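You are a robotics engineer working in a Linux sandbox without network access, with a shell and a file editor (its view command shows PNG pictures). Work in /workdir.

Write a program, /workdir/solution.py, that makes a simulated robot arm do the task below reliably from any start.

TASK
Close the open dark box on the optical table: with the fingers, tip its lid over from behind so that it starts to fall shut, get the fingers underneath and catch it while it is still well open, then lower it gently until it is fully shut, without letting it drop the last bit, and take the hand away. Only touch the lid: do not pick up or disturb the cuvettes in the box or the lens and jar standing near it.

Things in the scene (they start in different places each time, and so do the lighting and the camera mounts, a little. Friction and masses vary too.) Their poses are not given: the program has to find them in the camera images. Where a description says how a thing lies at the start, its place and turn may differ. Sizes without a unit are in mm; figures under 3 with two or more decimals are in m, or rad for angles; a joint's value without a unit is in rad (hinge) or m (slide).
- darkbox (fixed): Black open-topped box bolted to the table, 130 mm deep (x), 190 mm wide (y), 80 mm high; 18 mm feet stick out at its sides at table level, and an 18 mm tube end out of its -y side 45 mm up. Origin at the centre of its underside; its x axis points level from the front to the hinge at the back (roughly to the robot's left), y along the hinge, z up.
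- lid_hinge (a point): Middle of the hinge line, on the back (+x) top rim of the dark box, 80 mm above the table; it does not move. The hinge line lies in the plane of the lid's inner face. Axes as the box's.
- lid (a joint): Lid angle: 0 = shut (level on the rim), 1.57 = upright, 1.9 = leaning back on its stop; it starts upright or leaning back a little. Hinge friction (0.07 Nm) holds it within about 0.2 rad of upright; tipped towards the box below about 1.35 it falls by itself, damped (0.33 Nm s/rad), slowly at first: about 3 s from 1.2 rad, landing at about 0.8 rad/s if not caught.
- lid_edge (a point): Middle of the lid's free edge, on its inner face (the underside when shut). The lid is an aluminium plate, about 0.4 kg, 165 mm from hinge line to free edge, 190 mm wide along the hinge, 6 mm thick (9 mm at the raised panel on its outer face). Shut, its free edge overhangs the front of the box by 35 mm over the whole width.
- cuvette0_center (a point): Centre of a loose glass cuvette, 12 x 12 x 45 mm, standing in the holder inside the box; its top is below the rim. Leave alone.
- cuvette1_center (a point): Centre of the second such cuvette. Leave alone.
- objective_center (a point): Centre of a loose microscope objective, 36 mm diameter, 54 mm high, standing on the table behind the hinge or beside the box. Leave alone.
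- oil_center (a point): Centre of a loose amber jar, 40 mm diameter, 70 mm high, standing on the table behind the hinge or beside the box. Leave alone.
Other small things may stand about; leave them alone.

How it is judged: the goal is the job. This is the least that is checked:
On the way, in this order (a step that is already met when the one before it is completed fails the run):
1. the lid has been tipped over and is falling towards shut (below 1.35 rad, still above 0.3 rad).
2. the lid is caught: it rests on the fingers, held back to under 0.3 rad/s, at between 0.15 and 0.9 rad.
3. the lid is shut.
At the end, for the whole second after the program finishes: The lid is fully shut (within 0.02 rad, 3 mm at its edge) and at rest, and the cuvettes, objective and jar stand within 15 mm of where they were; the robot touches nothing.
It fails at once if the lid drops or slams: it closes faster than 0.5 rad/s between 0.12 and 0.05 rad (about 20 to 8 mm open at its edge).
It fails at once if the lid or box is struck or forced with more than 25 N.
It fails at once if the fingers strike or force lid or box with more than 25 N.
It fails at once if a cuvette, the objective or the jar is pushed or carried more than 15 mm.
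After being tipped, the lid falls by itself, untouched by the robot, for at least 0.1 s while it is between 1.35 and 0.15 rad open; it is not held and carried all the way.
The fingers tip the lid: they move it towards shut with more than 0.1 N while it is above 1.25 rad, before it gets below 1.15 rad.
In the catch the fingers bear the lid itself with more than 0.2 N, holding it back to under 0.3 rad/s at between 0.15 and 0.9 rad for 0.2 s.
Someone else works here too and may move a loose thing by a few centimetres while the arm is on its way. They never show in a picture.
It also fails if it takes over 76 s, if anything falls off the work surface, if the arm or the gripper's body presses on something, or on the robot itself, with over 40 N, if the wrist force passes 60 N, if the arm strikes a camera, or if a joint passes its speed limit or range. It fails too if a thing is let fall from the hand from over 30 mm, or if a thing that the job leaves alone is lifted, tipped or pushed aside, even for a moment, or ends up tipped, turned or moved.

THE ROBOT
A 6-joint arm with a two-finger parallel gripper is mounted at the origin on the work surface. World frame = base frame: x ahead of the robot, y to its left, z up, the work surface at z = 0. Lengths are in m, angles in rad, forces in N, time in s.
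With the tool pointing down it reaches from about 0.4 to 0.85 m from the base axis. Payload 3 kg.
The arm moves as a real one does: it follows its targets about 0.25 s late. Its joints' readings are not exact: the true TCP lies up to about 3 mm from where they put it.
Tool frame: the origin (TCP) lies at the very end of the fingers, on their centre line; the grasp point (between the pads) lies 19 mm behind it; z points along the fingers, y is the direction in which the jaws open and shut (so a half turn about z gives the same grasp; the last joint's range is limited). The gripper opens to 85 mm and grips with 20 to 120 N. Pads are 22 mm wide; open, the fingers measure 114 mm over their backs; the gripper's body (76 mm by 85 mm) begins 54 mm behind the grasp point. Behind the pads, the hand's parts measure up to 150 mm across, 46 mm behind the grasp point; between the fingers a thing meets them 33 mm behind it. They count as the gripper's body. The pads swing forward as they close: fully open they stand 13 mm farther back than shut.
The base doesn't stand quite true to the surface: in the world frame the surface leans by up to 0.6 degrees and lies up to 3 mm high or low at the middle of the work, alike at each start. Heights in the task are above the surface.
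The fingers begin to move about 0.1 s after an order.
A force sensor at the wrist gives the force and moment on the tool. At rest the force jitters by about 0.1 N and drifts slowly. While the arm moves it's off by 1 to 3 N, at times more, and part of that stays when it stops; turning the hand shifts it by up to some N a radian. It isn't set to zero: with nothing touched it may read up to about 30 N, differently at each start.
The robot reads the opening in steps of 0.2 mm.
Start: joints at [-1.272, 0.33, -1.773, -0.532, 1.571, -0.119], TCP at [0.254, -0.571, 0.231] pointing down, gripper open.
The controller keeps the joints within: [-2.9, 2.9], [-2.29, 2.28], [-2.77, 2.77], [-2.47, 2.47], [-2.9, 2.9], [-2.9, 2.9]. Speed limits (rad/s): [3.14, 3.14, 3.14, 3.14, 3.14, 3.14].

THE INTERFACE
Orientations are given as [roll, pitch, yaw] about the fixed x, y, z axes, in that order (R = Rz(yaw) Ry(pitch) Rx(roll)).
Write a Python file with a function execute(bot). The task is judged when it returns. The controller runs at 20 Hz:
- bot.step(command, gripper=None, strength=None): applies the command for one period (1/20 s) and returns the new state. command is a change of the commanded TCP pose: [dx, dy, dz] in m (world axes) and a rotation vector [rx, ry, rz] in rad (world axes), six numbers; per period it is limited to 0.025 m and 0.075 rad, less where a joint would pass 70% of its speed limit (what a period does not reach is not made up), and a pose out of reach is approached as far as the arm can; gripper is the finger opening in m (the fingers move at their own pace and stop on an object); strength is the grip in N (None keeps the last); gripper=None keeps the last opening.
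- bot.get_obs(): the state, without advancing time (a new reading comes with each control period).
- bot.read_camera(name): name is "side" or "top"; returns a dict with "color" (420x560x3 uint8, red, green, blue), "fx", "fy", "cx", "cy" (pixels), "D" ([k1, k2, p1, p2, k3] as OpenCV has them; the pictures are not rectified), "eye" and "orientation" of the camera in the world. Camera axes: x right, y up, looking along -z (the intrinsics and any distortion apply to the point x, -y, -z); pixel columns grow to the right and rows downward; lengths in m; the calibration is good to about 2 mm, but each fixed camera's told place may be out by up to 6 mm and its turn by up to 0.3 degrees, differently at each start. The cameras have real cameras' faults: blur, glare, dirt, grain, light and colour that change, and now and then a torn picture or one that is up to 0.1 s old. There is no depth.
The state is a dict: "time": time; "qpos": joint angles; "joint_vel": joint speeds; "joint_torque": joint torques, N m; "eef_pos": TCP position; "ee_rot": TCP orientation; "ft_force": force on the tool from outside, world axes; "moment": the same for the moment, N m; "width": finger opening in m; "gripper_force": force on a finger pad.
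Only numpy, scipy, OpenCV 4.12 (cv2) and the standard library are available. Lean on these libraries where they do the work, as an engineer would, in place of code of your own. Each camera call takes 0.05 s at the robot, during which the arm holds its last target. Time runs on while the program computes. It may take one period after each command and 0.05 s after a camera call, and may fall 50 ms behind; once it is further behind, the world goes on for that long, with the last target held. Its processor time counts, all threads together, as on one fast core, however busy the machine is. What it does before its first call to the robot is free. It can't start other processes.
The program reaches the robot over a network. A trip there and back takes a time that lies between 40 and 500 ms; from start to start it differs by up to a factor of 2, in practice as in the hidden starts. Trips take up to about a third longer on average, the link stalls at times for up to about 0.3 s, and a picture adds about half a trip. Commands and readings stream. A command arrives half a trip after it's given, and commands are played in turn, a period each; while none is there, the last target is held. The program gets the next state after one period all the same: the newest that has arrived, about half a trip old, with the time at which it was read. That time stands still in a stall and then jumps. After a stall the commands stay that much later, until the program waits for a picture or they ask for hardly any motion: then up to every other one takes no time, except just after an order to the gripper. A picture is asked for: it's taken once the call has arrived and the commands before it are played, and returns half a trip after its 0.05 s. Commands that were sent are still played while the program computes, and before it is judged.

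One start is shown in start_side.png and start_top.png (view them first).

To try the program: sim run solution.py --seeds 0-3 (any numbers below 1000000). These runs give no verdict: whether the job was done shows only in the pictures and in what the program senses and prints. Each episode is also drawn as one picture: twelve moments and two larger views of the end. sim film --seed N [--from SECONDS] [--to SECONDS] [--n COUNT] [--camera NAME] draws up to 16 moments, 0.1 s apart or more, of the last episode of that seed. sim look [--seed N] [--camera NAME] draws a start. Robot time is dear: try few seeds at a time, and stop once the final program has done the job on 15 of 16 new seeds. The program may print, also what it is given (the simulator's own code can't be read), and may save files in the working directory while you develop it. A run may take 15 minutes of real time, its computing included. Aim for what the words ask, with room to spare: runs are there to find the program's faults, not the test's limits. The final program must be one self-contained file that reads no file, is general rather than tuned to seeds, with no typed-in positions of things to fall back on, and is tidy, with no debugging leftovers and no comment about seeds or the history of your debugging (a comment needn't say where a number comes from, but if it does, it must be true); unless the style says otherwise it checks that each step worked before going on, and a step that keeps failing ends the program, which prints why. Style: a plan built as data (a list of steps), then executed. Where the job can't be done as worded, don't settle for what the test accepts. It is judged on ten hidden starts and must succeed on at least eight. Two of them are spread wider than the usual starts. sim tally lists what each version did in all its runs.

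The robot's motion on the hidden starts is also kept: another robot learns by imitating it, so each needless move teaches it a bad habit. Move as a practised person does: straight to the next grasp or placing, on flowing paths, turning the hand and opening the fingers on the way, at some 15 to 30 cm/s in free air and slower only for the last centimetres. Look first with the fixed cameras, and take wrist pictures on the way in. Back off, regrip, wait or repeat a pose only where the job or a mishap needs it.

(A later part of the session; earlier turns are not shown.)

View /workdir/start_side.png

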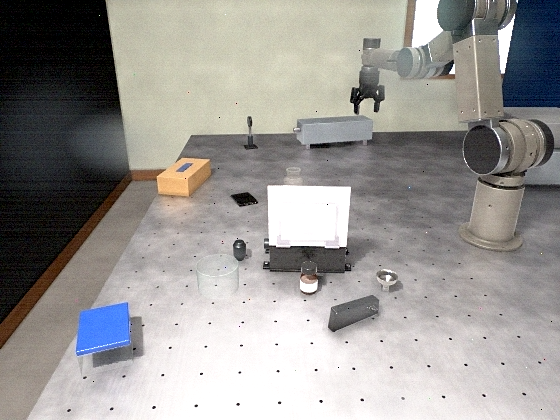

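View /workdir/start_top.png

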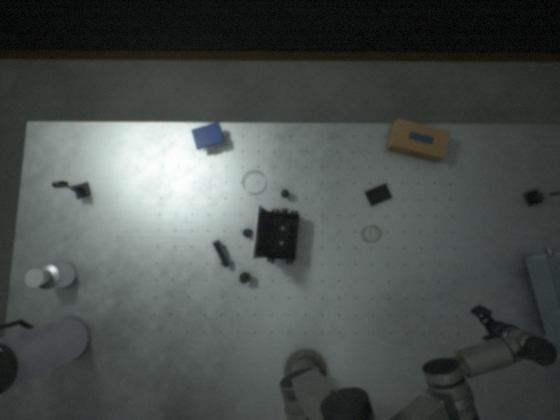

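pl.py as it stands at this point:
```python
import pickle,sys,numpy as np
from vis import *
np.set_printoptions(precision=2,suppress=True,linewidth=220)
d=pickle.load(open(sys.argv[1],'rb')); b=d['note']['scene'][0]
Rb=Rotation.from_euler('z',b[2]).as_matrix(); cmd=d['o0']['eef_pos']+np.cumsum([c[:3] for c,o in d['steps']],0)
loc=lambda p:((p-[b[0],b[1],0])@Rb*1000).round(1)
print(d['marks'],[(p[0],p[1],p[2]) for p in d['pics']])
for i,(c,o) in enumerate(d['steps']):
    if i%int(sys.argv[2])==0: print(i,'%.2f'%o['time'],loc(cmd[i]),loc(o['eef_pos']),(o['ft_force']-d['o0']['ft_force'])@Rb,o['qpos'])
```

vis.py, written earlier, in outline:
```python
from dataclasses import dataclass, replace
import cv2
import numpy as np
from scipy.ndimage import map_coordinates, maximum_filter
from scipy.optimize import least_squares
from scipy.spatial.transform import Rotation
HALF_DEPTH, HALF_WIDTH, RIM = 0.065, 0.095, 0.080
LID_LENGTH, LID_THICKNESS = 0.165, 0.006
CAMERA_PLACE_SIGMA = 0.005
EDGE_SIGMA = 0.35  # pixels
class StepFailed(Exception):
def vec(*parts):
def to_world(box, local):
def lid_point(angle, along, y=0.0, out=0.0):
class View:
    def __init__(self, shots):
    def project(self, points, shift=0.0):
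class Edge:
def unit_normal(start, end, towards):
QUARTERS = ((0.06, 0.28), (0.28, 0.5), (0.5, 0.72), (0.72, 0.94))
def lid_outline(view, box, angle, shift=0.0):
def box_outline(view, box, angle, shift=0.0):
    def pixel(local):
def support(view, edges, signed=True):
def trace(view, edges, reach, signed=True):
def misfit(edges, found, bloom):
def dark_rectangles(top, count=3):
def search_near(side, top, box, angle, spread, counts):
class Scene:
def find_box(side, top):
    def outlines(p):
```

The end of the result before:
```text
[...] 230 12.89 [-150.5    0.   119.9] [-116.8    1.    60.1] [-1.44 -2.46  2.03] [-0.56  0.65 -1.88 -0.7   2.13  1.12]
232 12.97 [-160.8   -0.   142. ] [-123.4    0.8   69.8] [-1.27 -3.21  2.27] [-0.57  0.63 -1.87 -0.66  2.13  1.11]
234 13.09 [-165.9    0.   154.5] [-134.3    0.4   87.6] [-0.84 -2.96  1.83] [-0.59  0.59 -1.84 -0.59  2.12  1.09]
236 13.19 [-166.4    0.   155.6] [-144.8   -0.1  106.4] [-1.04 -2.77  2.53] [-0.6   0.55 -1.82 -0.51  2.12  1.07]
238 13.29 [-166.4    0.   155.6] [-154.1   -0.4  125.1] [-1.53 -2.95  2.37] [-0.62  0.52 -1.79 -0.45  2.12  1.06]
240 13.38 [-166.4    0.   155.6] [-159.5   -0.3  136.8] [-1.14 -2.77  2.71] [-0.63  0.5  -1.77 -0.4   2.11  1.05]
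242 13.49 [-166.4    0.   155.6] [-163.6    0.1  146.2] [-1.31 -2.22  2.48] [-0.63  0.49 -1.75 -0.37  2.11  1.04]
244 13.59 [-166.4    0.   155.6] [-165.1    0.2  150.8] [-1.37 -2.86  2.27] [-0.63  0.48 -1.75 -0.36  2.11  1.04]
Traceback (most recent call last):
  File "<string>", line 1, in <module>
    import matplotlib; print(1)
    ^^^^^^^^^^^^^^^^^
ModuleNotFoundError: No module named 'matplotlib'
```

```bash
cd /workdir; python3 pl.py data/r_1799215435338408149.pkl 4 | tail -48; cat > idn.py <<'E'
import pickle,glob,numpy as np
from scipy.optimize import least_squares
from scipy.signal import lfilter
from scipy.spatial.transform import Rotation as R
np.set_printoptions(precision=4,suppress=True,linewidth=200)
D=[pickle.load(open(f,'rb')) for f in sorted(glob.glob('data/r_*.pkl'))]
for d in D:
    n=130; cmd=np.cumsum([c[:3] for c,o in d['steps'][:n]],0); t=np.array([o['time'] for c,o in d['steps'][:n]]); P=np.array([o['eef_pos'] for c,o in d['steps'][:n]])-d['o0']['eef_pos']
    tt=np.arange(0,9,.005)
    def f(p):
        u=np.c_[[np.interp(tt,p[0]+.05*np.arange(n+1),np.r_[0,cmd[:,k]]) for k in range(3)]].T
        for tau in p[1:]:
            a=np.exp(-.005/abs(tau)); u=lfilter([1-a],[1,-a],u,axis=0)
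        return (np.c_[[np.interp(t,tt,u[:,k]) for k in range(3)]].T-P).ravel()*1000
    for p0 in ([.7,.15],[.7,.15,.03]):
        r=least_squares(f,p0,loss='soft_l1'); print(r.x,t[0],r.fun.std(),abs(r.fun).max())
Q=np.array([o['qpos'] for d in D for c,o in d['steps']]);P=np.array([o['eef_pos'] for d in D for c,o in d['steps']]);RR=R.from_euler('xyz',[o['ee_rot'] for d in D for c,o in d['steps']])
import itertools
def rot(Q,s):
    return R.from_euler('ZY',np.c_[Q[:,0],Q[:,1]-Q[:,2]+Q[:,3]-np.pi/2])*R.from_euler('XZ',np.c_[s[0]*(Q[:,4]-np.pi/2),s[1]*Q[:,5]])*R.from_euler('x',np.pi)
for s in itertools.product((1,-1),repeat=2): print(s,(rot(Q,s)*RR.inv()).magnitude().max())
a2,a3,a4=Q[:,1],Q[:,1]-Q[:,2],Q[:,1]-Q[:,2]+Q[:,3]
z=RR.as_matrix()[:,:,2]; c,s=np.cos(Q[:,0]),np.sin(Q[:,0])
lk=lambda a:np.c_[c*np.sin(a),s*np.sin(a),np.cos(a)]
A=np.stack([np.c_[0*c,0*c,1+0*c],np.c_[-s,c,0*c],lk(a2),lk(a3),lk(a4),z],-1).reshape(-1,6)
x=np.linalg.lstsq(A,P.ravel())[0]; print(x,abs(A@x-P.ravel()).max())
E
python3 idn.py
```

```bash
cd /workdir; cat > pv.py <<'E'
import pickle,glob,numpy as np,cv2,sys
from vis import *
rows=[]
for f in sorted(glob.glob('data/r_*.pkl'))[-2:]:
    d=pickle.load(open(f,'rb')); b=d['note']['scene'][0]; row=[]
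    for n,i,t,c in d['pics'][2:]:
        v=View([c]); u=v.project(to_world(b,vec(-.03,0,.12))); h=150 if n=='side' else 110
        row.append(cv2.resize(cv2.getRectSubPix(c['color'],(h,h),tuple(u)),(380,380),interpolation=cv2.INTER_CUBIC)[...,::-1])
    rows.append(np.hstack(row))
cv2.imwrite('pics/z.png',np.vstack(rows))
E
python3 pv.py
```

View /workdir/pics/z.png

```text
68 4.22 [104.1   0.  256.5] [  8.1  26.6 271.8] [-1.48 -2.06 -1.96] [ 0.12  0.32 -1.47  0.08  1.88  0.79]
72 4.41 [110.8   0.  230.3] [ 45.9   5.2 269.5] [-0.39 -1.85 -0.93] [ 0.19  0.32 -1.51  0.03  1.9   0.86]
76 4.62 [ 88.4  -0.  224.7] [ 90.9   1.5 256.8] [-0.77 -2.09 -1.12] [ 0.25  0.28 -1.62 -0.06  1.92  0.92]
80 4.83 [ 64.5  -0.  225.9] [103.9   1.2 239.8] [-0.39 -1.33 -0.88] [ 0.26  0.27 -1.69 -0.14  1.92  0.94]
84 5.03 [ 40.5  -0.  225.6] [ 95.3   1.1 227.1] [-0.   -0.77 -2.54] [ 0.25  0.3  -1.69 -0.16  1.92  0.92]
88 5.21 [ 22.2  -0.  242.1] [ 73.7  -1.1 227.3] [ 1.13 -1.72 -0.54] [ 0.22  0.33 -1.65 -0.14  1.92  0.89]
92 5.42 [ -3.4  -0.  249.6] [ 46.5  -0.3 226.5] [ 0.44 -1.42 -2.97] [ 0.19  0.36 -1.59 -0.11  1.91  0.86]
96 5.63 [-59.9  -0.  232.6] [ 25.6  -0.3 239.5] [ 0.06 -2.08 -1.32] [ 0.16  0.38 -1.52 -0.04  1.9   0.83]
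100 5.83 [-99.8  -0.  189.2] [ -3.3  -0.9 246.8] [-0.05 -1.59 -0.94] [ 0.13  0.42 -1.42  0.03  1.9   0.8 ]
104 6.03 [-80.6  -0.  151.9] [-49.3  -0.5 234.3] [-0.92 -1.53 -0.9 ] [ 0.07  0.53 -1.27  0.14  1.91  0.73]
108 6.23 [-63.   -0.  142.3] [-88.1   0.8 197.2] [-1.57 -1.86 -2.09] [ 0.02  0.67 -1.13  0.22  1.94  0.65]
112 6.42 [-63.   -0.  142.3] [-86.4   1.9 165.9] [-0.88 -2.35 -1.92] [ 0.01  0.7  -1.17  0.17  1.95  0.64]
116 6.62 [-63.   -0.  142.3] [-74.5   3.7 145.9] [-0.58 -1.44 -2.81] [ 0.02  0.7  -1.23  0.11  1.96  0.65]
120 6.83 [-63.   -0.  142.3] [-66.3   1.6 142. ] [-0.62 -1.56 -2.7 ] [ 0.03  0.7  -1.26  0.09  1.97  0.65]
124 7.03 [-63.   -0.  142.3] [-64.    0.6 142.5] [-1.01 -1.66 -2.28] [ 0.03  0.69 -1.27  0.08  1.97  0.65]
128 7.23 [-63.   -0.  142.3] [-63.3   0.3 142.8] [-1.   -1.38 -2.29] [ 0.03  0.69 -1.27  0.08  1.97  0.65]
132 7.39 [-63.   -0.  142.3] [-63.2   0.2 142.8] [-0.91 -1.31 -2.25] [ 0.03  0.69 -1.27  0.08  1.97  0.65]
136 7.63 [-63.   -0.  142.3] [-63.2   0.2 142.8] [-0.74 -1.96 -2.99] [ 0.03  0.69 -1.27  0.08  1.97  0.65]
140 7.83 [-63.   -0.  142.3] [-63.2   0.2 142.8] [-2.   -1.97 -3.69] [ 0.03  0.69 -1.27  0.08  1.97  0.65]
144 8.00 [-63.   -0.  142.3] [-63.2   0.2 142.8] [-1.99 -1.89 -3.65] [ 0.03  0.69 -1.27  0.08  1.97  0.65]
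148 8.20 [-63.   -0.  142.3] [-63.2   0.2 142.8] [-2.06 -1.95 -3.85] [ 0.03  0.69 -1.27  0.08  1.97  0.65]
152 8.43 [-63.   -0.  142.3] [-63.2   0.2 142.8] [-1.99 -2.   -3.82] [ 0.03  0.69 -1.27  0.08  1.97  0.65]
156 8.62 [-63.   -0.  142.3] [-63.1   0.2 142.8] [-2.33 -1.78 -3.73] [ 0.03  0.69 -1.27  0.08  1.97  0.65]
160 9.43 [-65.5   0.  138.5] [-63.2   0.2 142.8] [-2.08 -1.94 -3.78] [ 0.03  0.69 -1.27  0.08  1.97  0.65]
164 9.62 [-71.1  -0.  129.1] [-63.2   0.2 142.8] [-2.   -1.94 -3.71] [ 0.03  0.69 -1.27  0.08  1.97  0.65]
168 9.78 [-76.1  -0.  119.3] [-64.1  -0.6 142.8] [-2.49 -0.31 -1.39] [ 0.03  0.69 -1.27  0.08  1.97  0.65]
172 10.03 [-80.5  -0.  109.2] [-66.4  -1.5 130.1] [-0.74 -1.29 -3.06] [ 0.03  0.72 -1.26  0.06  1.97  0.65]
176 10.24 [-84.1   0.   98.9] [-74.5  -0.8 119.7] [-1.16 -1.84 -2.47] [ 0.02  0.74 -1.26  0.05  1.97  0.64]
180 10.41 [-86.4   0.   90.8] [-79.3  -0.2 111.2] [-1.24 -1.94 -2.96] [ 0.02  0.76 -1.25  0.04  1.97  0.64]
184 10.60 [-88.4  -0.   83.1] [-83.3   0.  101.6] [-2.06 -2.84 -3.17] [ 0.02  0.78 -1.25  0.02  1.96  0.64]
188 10.82 [-89.8   0.   75.2] [-86.3   0.1  92.5] [-2.03 -3.22 -2.92] [ 0.01  0.79 -1.25  0.01  1.96  0.63]
192 11.01 [-90.4  -0.   68.8] [-88.3   0.   85.6] [-2.38 -2.85 -3.13] [ 0.01  0.81 -1.25 -0.01  1.96  0.63]
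196 11.22 [-90.6  -0.   62.8] [-90.3  -0.3  78.3] [-1.08 -0.94 -3.46] [ 0.01  0.82 -1.25 -0.02  1.96  0.63]
200 11.43 [-90.9  -0.   56.8] [-92.1  -1.3  72.6] [-1.16 -0.46 -3.68] [ 0.01  0.83 -1.25 -0.03  1.96  0.63]
204 11.58 [-91.4  -0.   50.9] [-92.6  -1.   67.7] [-6.81 -5.3  -2.79] [ 0.01  0.84 -1.25 -0.05  1.96  0.63]
208 11.82 [-93.4  -0.   47.2] [-93.3  -1.   60.9] [-9.56 -6.24 -2.7 ] [ 0.01  0.85 -1.26 -0.06  1.96  0.63]
212 12.01 [-96.6  -0.   45.6] [-93.7  -1.   55.2] [-9.04 -6.37 -3.16] [ 0.01  0.86 -1.26 -0.07  1.96  0.63]
216 12.21 [-100.1   -0.    44.5] [-93.8  -0.2  49.7] [-4.77 -5.43 -3.22] [ 0.01  0.87 -1.26 -0.08  1.96  0.63]
220 12.43 [-102.6   -0.    43.9] [-95.2   1.3  44.9] [-0.88 -1.18 -2.14] [ 0.    0.88 -1.26 -0.08  1.96  0.63]
224 12.94 [-102.8   -0.    43.9] [-102.7    0.1   44.5] [-0.85 -1.59 -2.2 ] [-0.    0.89 -1.23 -0.07  1.96  0.62]
228 13.13 [-102.8   -0.    43.9] [-102.9    0.1   44.5] [-0.82 -1.39 -1.97] [-0.    0.89 -1.23 -0.06  1.96  0.62]
232 13.35 [-102.8   -0.    43.9] [-103.     0.2   44.5] [-0.75 -1.65 -2.13] [-0.    0.89 -1.23 -0.06  1.96  0.62]
236 13.56 [-111.9   -0.    55.8] [-103.     0.2   44.4] [-0.72 -1.53 -2.14] [-0.    0.89 -1.23 -0.06  1.96  0.62]
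240 13.71 [-128.7   -0.    80.6] [-103.1    0.2   44.6] [-0.58 -1.42 -2.5 ] [-0.    0.89 -1.23 -0.06  1.96  0.62]
244 13.95 [-150.5   -0.   119.9] [-112.2    0.1   56.1] [-0.38 -1.45 -2.49] [-0.01  0.89 -1.18 -0.01  1.95  0.61]
248 14.15 [-165.9   -0.   154.5] [-126.3    0.1   76.3] [-1.05 -1.87 -2.59] [-0.02  0.89 -1.11  0.07  1.95  0.6 ]
252 14.36 [-166.4   -0.   155.6] [-147.7   -0.9  114.2] [-0.62 -1.18 -1.9 ] [-0.04  0.9  -0.97  0.2   1.94  0.59]
256 14.56 [-166.4   -0.   155.6] [-162.1   -0.5  144.7] [-0.67 -1.78 -1.93] [-0.05  0.9  -0.85  0.32  1.93  0.58]
[0.8434 0.1514] 0.6583 2.131242008274346 7.225761142603759
[0.7844 0.1061 0.1061] 0.6583 2.064153219351586 6.3897048054101235
[1.077 0.145] 0.825 2.313151971530441 8.153137875842486
[1.0253 0.0991 0.0991] 0.825 2.2542845193562395 7.445194022716706
(1, 1) 3.134951721257553
(1, -1) 2.9830687715948073e-13
(-1, 1) 3.1355587382098866
(-1, -1) 1.1581064456722197
[0.2755 0.0742 0.3619 0.3148 0.232  0.2269] 6.661338147750939e-16
```

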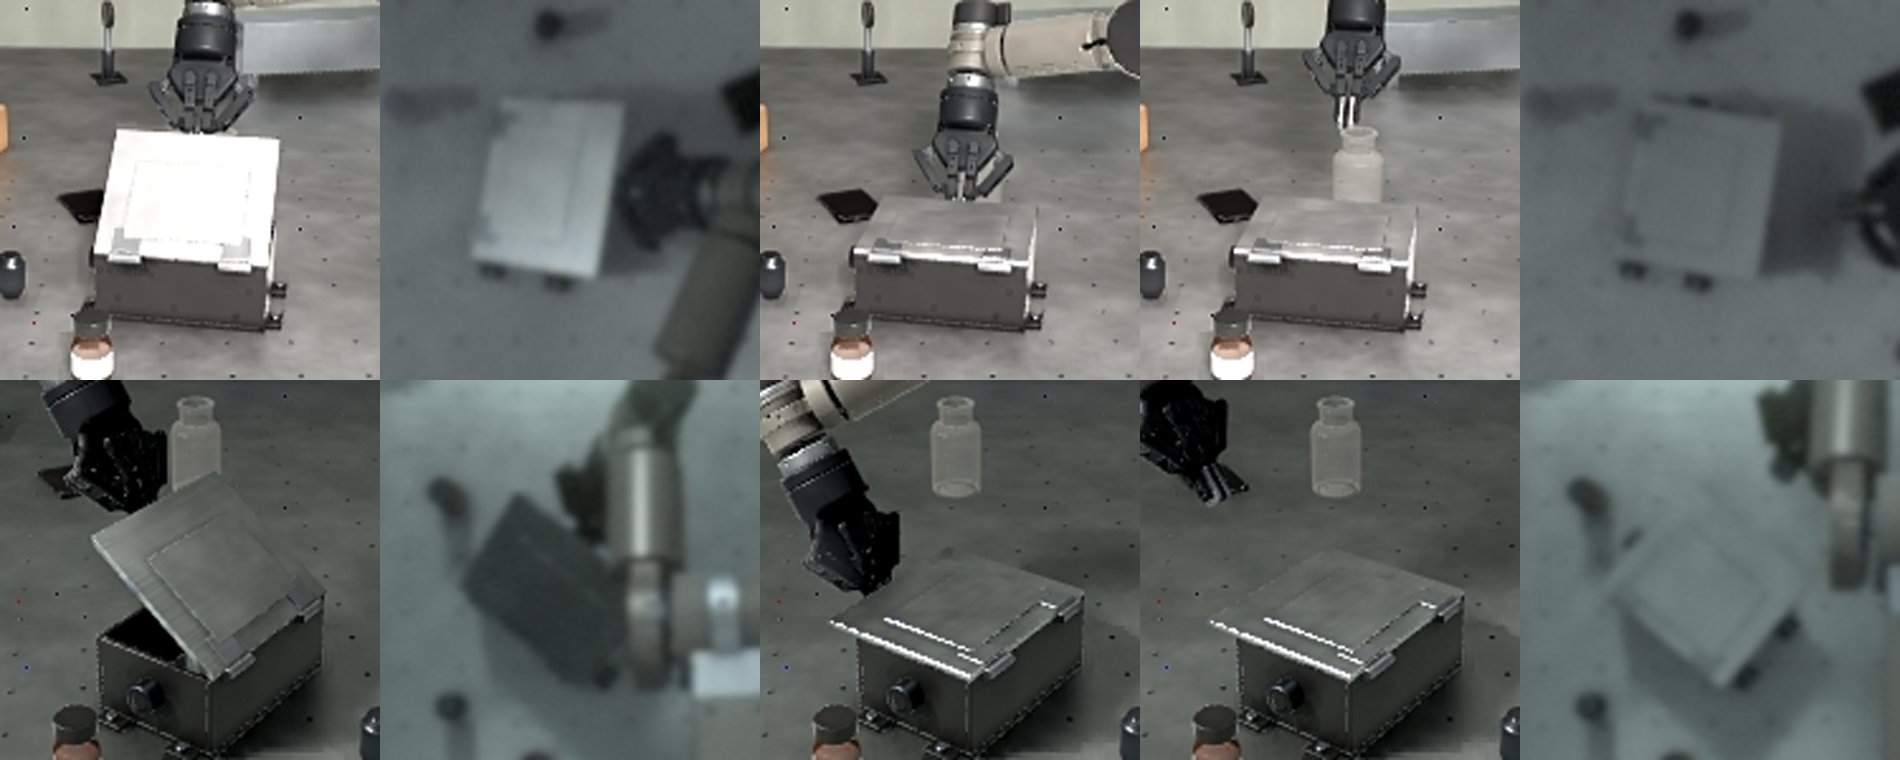

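```bash
cd /workdir; cat > vis2.py <<'E'
from vis import *
def round_things(top, box):
    """Glassware and jars in front of the box, seen from above as rings: (x, y, radius) each."""
    cell = 0.004
    us, vs = np.arange(-0.40, -0.09, cell), np.arange(-0.26, 0.26, cell)
    ground = to_world(box, vec(us[:, None], vs, 0.06))
    plan = cv2.remap(np.log(top.grey + 10), top.project(ground).astype(np.float32), None, cv2.INTER_LINEAR)
    gx, gy = np.mgrid[-16:17, -16:17] * cell
    distance, sector = np.hypot(gx, gy), np.floor(np.arctan2(gy, gx) / np.pi * 4) % 8
    radii = np.arange(0.022, 0.048, cell)
    rings = []
    for radius in radii:
        line = np.exp(-((distance - radius) / 0.005) ** 2)
        beside = np.exp(-((abs(distance - radius) - 0.011) / 0.004) ** 2)
        arcs = [cv2.filter2D(plan, -1, beside * m / beside[m].sum() - line * m / line[m].sum())
                for m in (sector == k for k in range(8))]
        rings.append(np.sort(arcs, axis=0)[1:4].mean(0))
    best, which = np.max(rings, axis=0), np.argmax(rings, axis=0)
    peaks = np.argwhere((best == maximum_filter(best, 15)) & (best > 0.004))
    return [(us[i],vs[j], radii[which[i, j]],best[i,j]) for i, j in peaks]
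if __name__=='__main__':
    import pickle,glob,time
    np.set_printoptions(precision=3,suppress=True,linewidth=200)
    for i,f in enumerate(sorted(glob.glob('data/g_*.pkl'))):
        d=pickle.load(open(f,'rb')); s,tp=View(d['side'][:1]),View(d['top'][:1]); sc=find_box(s,tp)
        t=time.time(); o=round_things(tp,sc.box); print(i,'%.2f'%(time.time()-t),*np.array(sorted(o,key=lambda a:-a[3])[:3]))
    for f in sorted(glob.glob('data/r_*.pkl')):
        d=pickle.load(open(f,'rb')); b,th,sh,bl=d['note']['scene']
        for n,i,t,c in d['pics']:
            if n=='side':
                v=View([c]); a=np.arange(-.1,1.9,.01); s=support(v,lid_outline(v,b,a,sh)[:3],False); k=np.argwhere(s==maximum_filter(s,21)).ravel(); k=k[np.argsort(-s[k])][:3]; print(i,a[k],s[k])
E
python3 vis2.py
```

```text
0 0.05 [-0.28  -0.2    0.026  0.259] [-0.292 -0.028  0.034  0.023] [-0.092  0.06   0.03   0.018]
1 0.05 [-0.232 -0.152  0.026  0.285] [-0.24   0.004  0.034  0.051] [-0.092  0.048  0.03   0.018]
2 0.05 [-0.4   -0.26   0.022  0.234] [-0.1   -0.136  0.022  0.016] [-0.092 -0.188  0.03   0.015]
3 0.05 [-0.252 -0.184  0.026  0.245] [-0.204  0.176  0.03   0.02 ] [-0.116 -0.048  0.026  0.018]
4 0.05 [-0.092  0.02   0.03   0.056] [-0.224 -0.18   0.034  0.05 ] [-0.096 -0.116  0.026  0.021]
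5 0.05 [-0.248 -0.092  0.026  0.227] [-0.256  0.064  0.034  0.045] [-0.092 -0.02   0.038  0.022]
6 0.05 [-0.296 -0.2    0.026  0.249] [-0.26  -0.192  0.022  0.236] [-0.268 -0.26   0.046  0.047]
7 0.05 [-0.172 -0.188  0.026  0.33 ] [-0.124  0.032  0.034  0.013] [-0.4    0.08   0.022  0.013]
8 0.04 [-0.304  0.056  0.026  0.23 ] [-0.272  0.056  0.026  0.227] [-0.396 -0.256  0.022  0.068]
9 0.05 [-0.336 -0.156  0.034  0.066] [-0.112  0.052  0.022  0.02 ] [-0.176 -0.16   0.038  0.016]
10 0.05 [-0.336 -0.188  0.026  0.268] [-0.296 -0.016  0.034  0.048] [-0.4   -0.212  0.046  0.023]
11 0.05 [-0.176 -0.26   0.022  0.076] [-0.228 -0.132  0.034  0.025] [-0.224  0.032  0.022  0.015]
12 0.05 [-0.092  0.256  0.03   0.088] [-0.112 -0.04   0.022  0.026] [-0.4    0.256  0.03   0.012]
13 0.05 [-0.276 -0.116  0.026  0.21 ] [-0.276  0.06   0.034  0.068] [-0.092 -0.056  0.022  0.02 ]
14 0.05 [-0.092  0.024  0.022  0.038] [-0.092  0.088  0.022  0.038] [-0.24  -0.04   0.022  0.011]
15 0.05 [-0.28  -0.032  0.026  0.231] [-0.4   -0.208  0.022  0.057] [-0.092 -0.02   0.022  0.025]
16 0.05 [-0.172 -0.26   0.034  0.291] [-0.22  -0.096  0.034  0.047] [-0.092 -0.024  0.042  0.022]
17 0.05 [-0.228 -0.14   0.026  0.255] [-0.2    0.032  0.038  0.014] [-0.248 -0.26   0.022  0.013]
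18 0.05 [-0.188 -0.056  0.026  0.26 ] [-0.4   -0.212  0.046  0.025] [-0.296 -0.26   0.026  0.017]
19 0.06 [-0.364 -0.144  0.026  0.238] [-0.36   0.016  0.034  0.053] [-0.092  0.068  0.026  0.028]
20 0.05 [-0.092  0.032  0.022  0.07 ] [-0.092 -0.064  0.034  0.027] [-0.096 -0.12   0.03   0.023]
21 0.05 [-0.192 -0.16   0.026  0.226] [-0.204  0.256  0.022  0.015] [-0.108  0.256  0.022  0.014]
22 0.05 [-0.4   -0.028  0.022  0.339] [-0.356  0.12   0.034  0.062] [-0.108  0.072  0.022  0.032]
23 0.05 [-0.296 -0.208  0.026  0.268] [-0.212 -0.056  0.034  0.057] [-0.28  -0.26   0.042  0.054]
24 0.06 [-0.172 -0.228  0.022  0.252] [-0.22  -0.08   0.034  0.043] [-0.092  0.044  0.03   0.039]
25 0.05 [-0.188 -0.168  0.026  0.211] [-0.092 -0.008  0.042  0.024] [-0.152  0.236  0.026  0.016]
26 0.05 [-0.304  0.14   0.026  0.271] [-0.316 -0.26   0.022  0.03 ] [-0.096  0.084  0.022  0.029]
27 0.05 [-0.212 -0.26   0.03   0.243] [-0.092 -0.232  0.022  0.017] [-0.18  -0.124  0.022  0.014]
28 0.05 [-0.4    0.256  0.022  0.11 ] [-0.092  0.016  0.03   0.043] [-0.304 -0.26   0.026  0.037]
29 0.05 [-0.22  -0.208  0.026  0.29 ] [-0.208 -0.048  0.034  0.041] [-0.188 -0.096  0.026  0.014]
30 0.05 [-0.364 -0.02   0.034  0.049] [-0.092  0.148  0.022  0.045] [-0.092  0.004  0.022  0.042]
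31 0.05 [-0.228 -0.072  0.026  0.237] [-0.292 -0.26   0.022  0.038] [-0.4   -0.212  0.022  0.026]
0 [1.64 0.91 0.37] [0.972 0.784 0.407]
145 [0.61 1.83 1.08] [0.977 0.692 0.6  ]
208 [-0.01  0.42  1.67] [0.656 0.357 0.299]
246 [-0.01  0.4   1.69] [0.627 0.371 0.267]
0 [ 1.6   1.86 -0.08] [0.943 0.378 0.324]
159 [0.62 0.05 0.98] [0.753 0.401 0.394]
222 [-0.01  0.44  0.61] [0.795 0.459 0.372]
260 [-0.01  0.4   1.87] [0.788 0.379 0.226]
```

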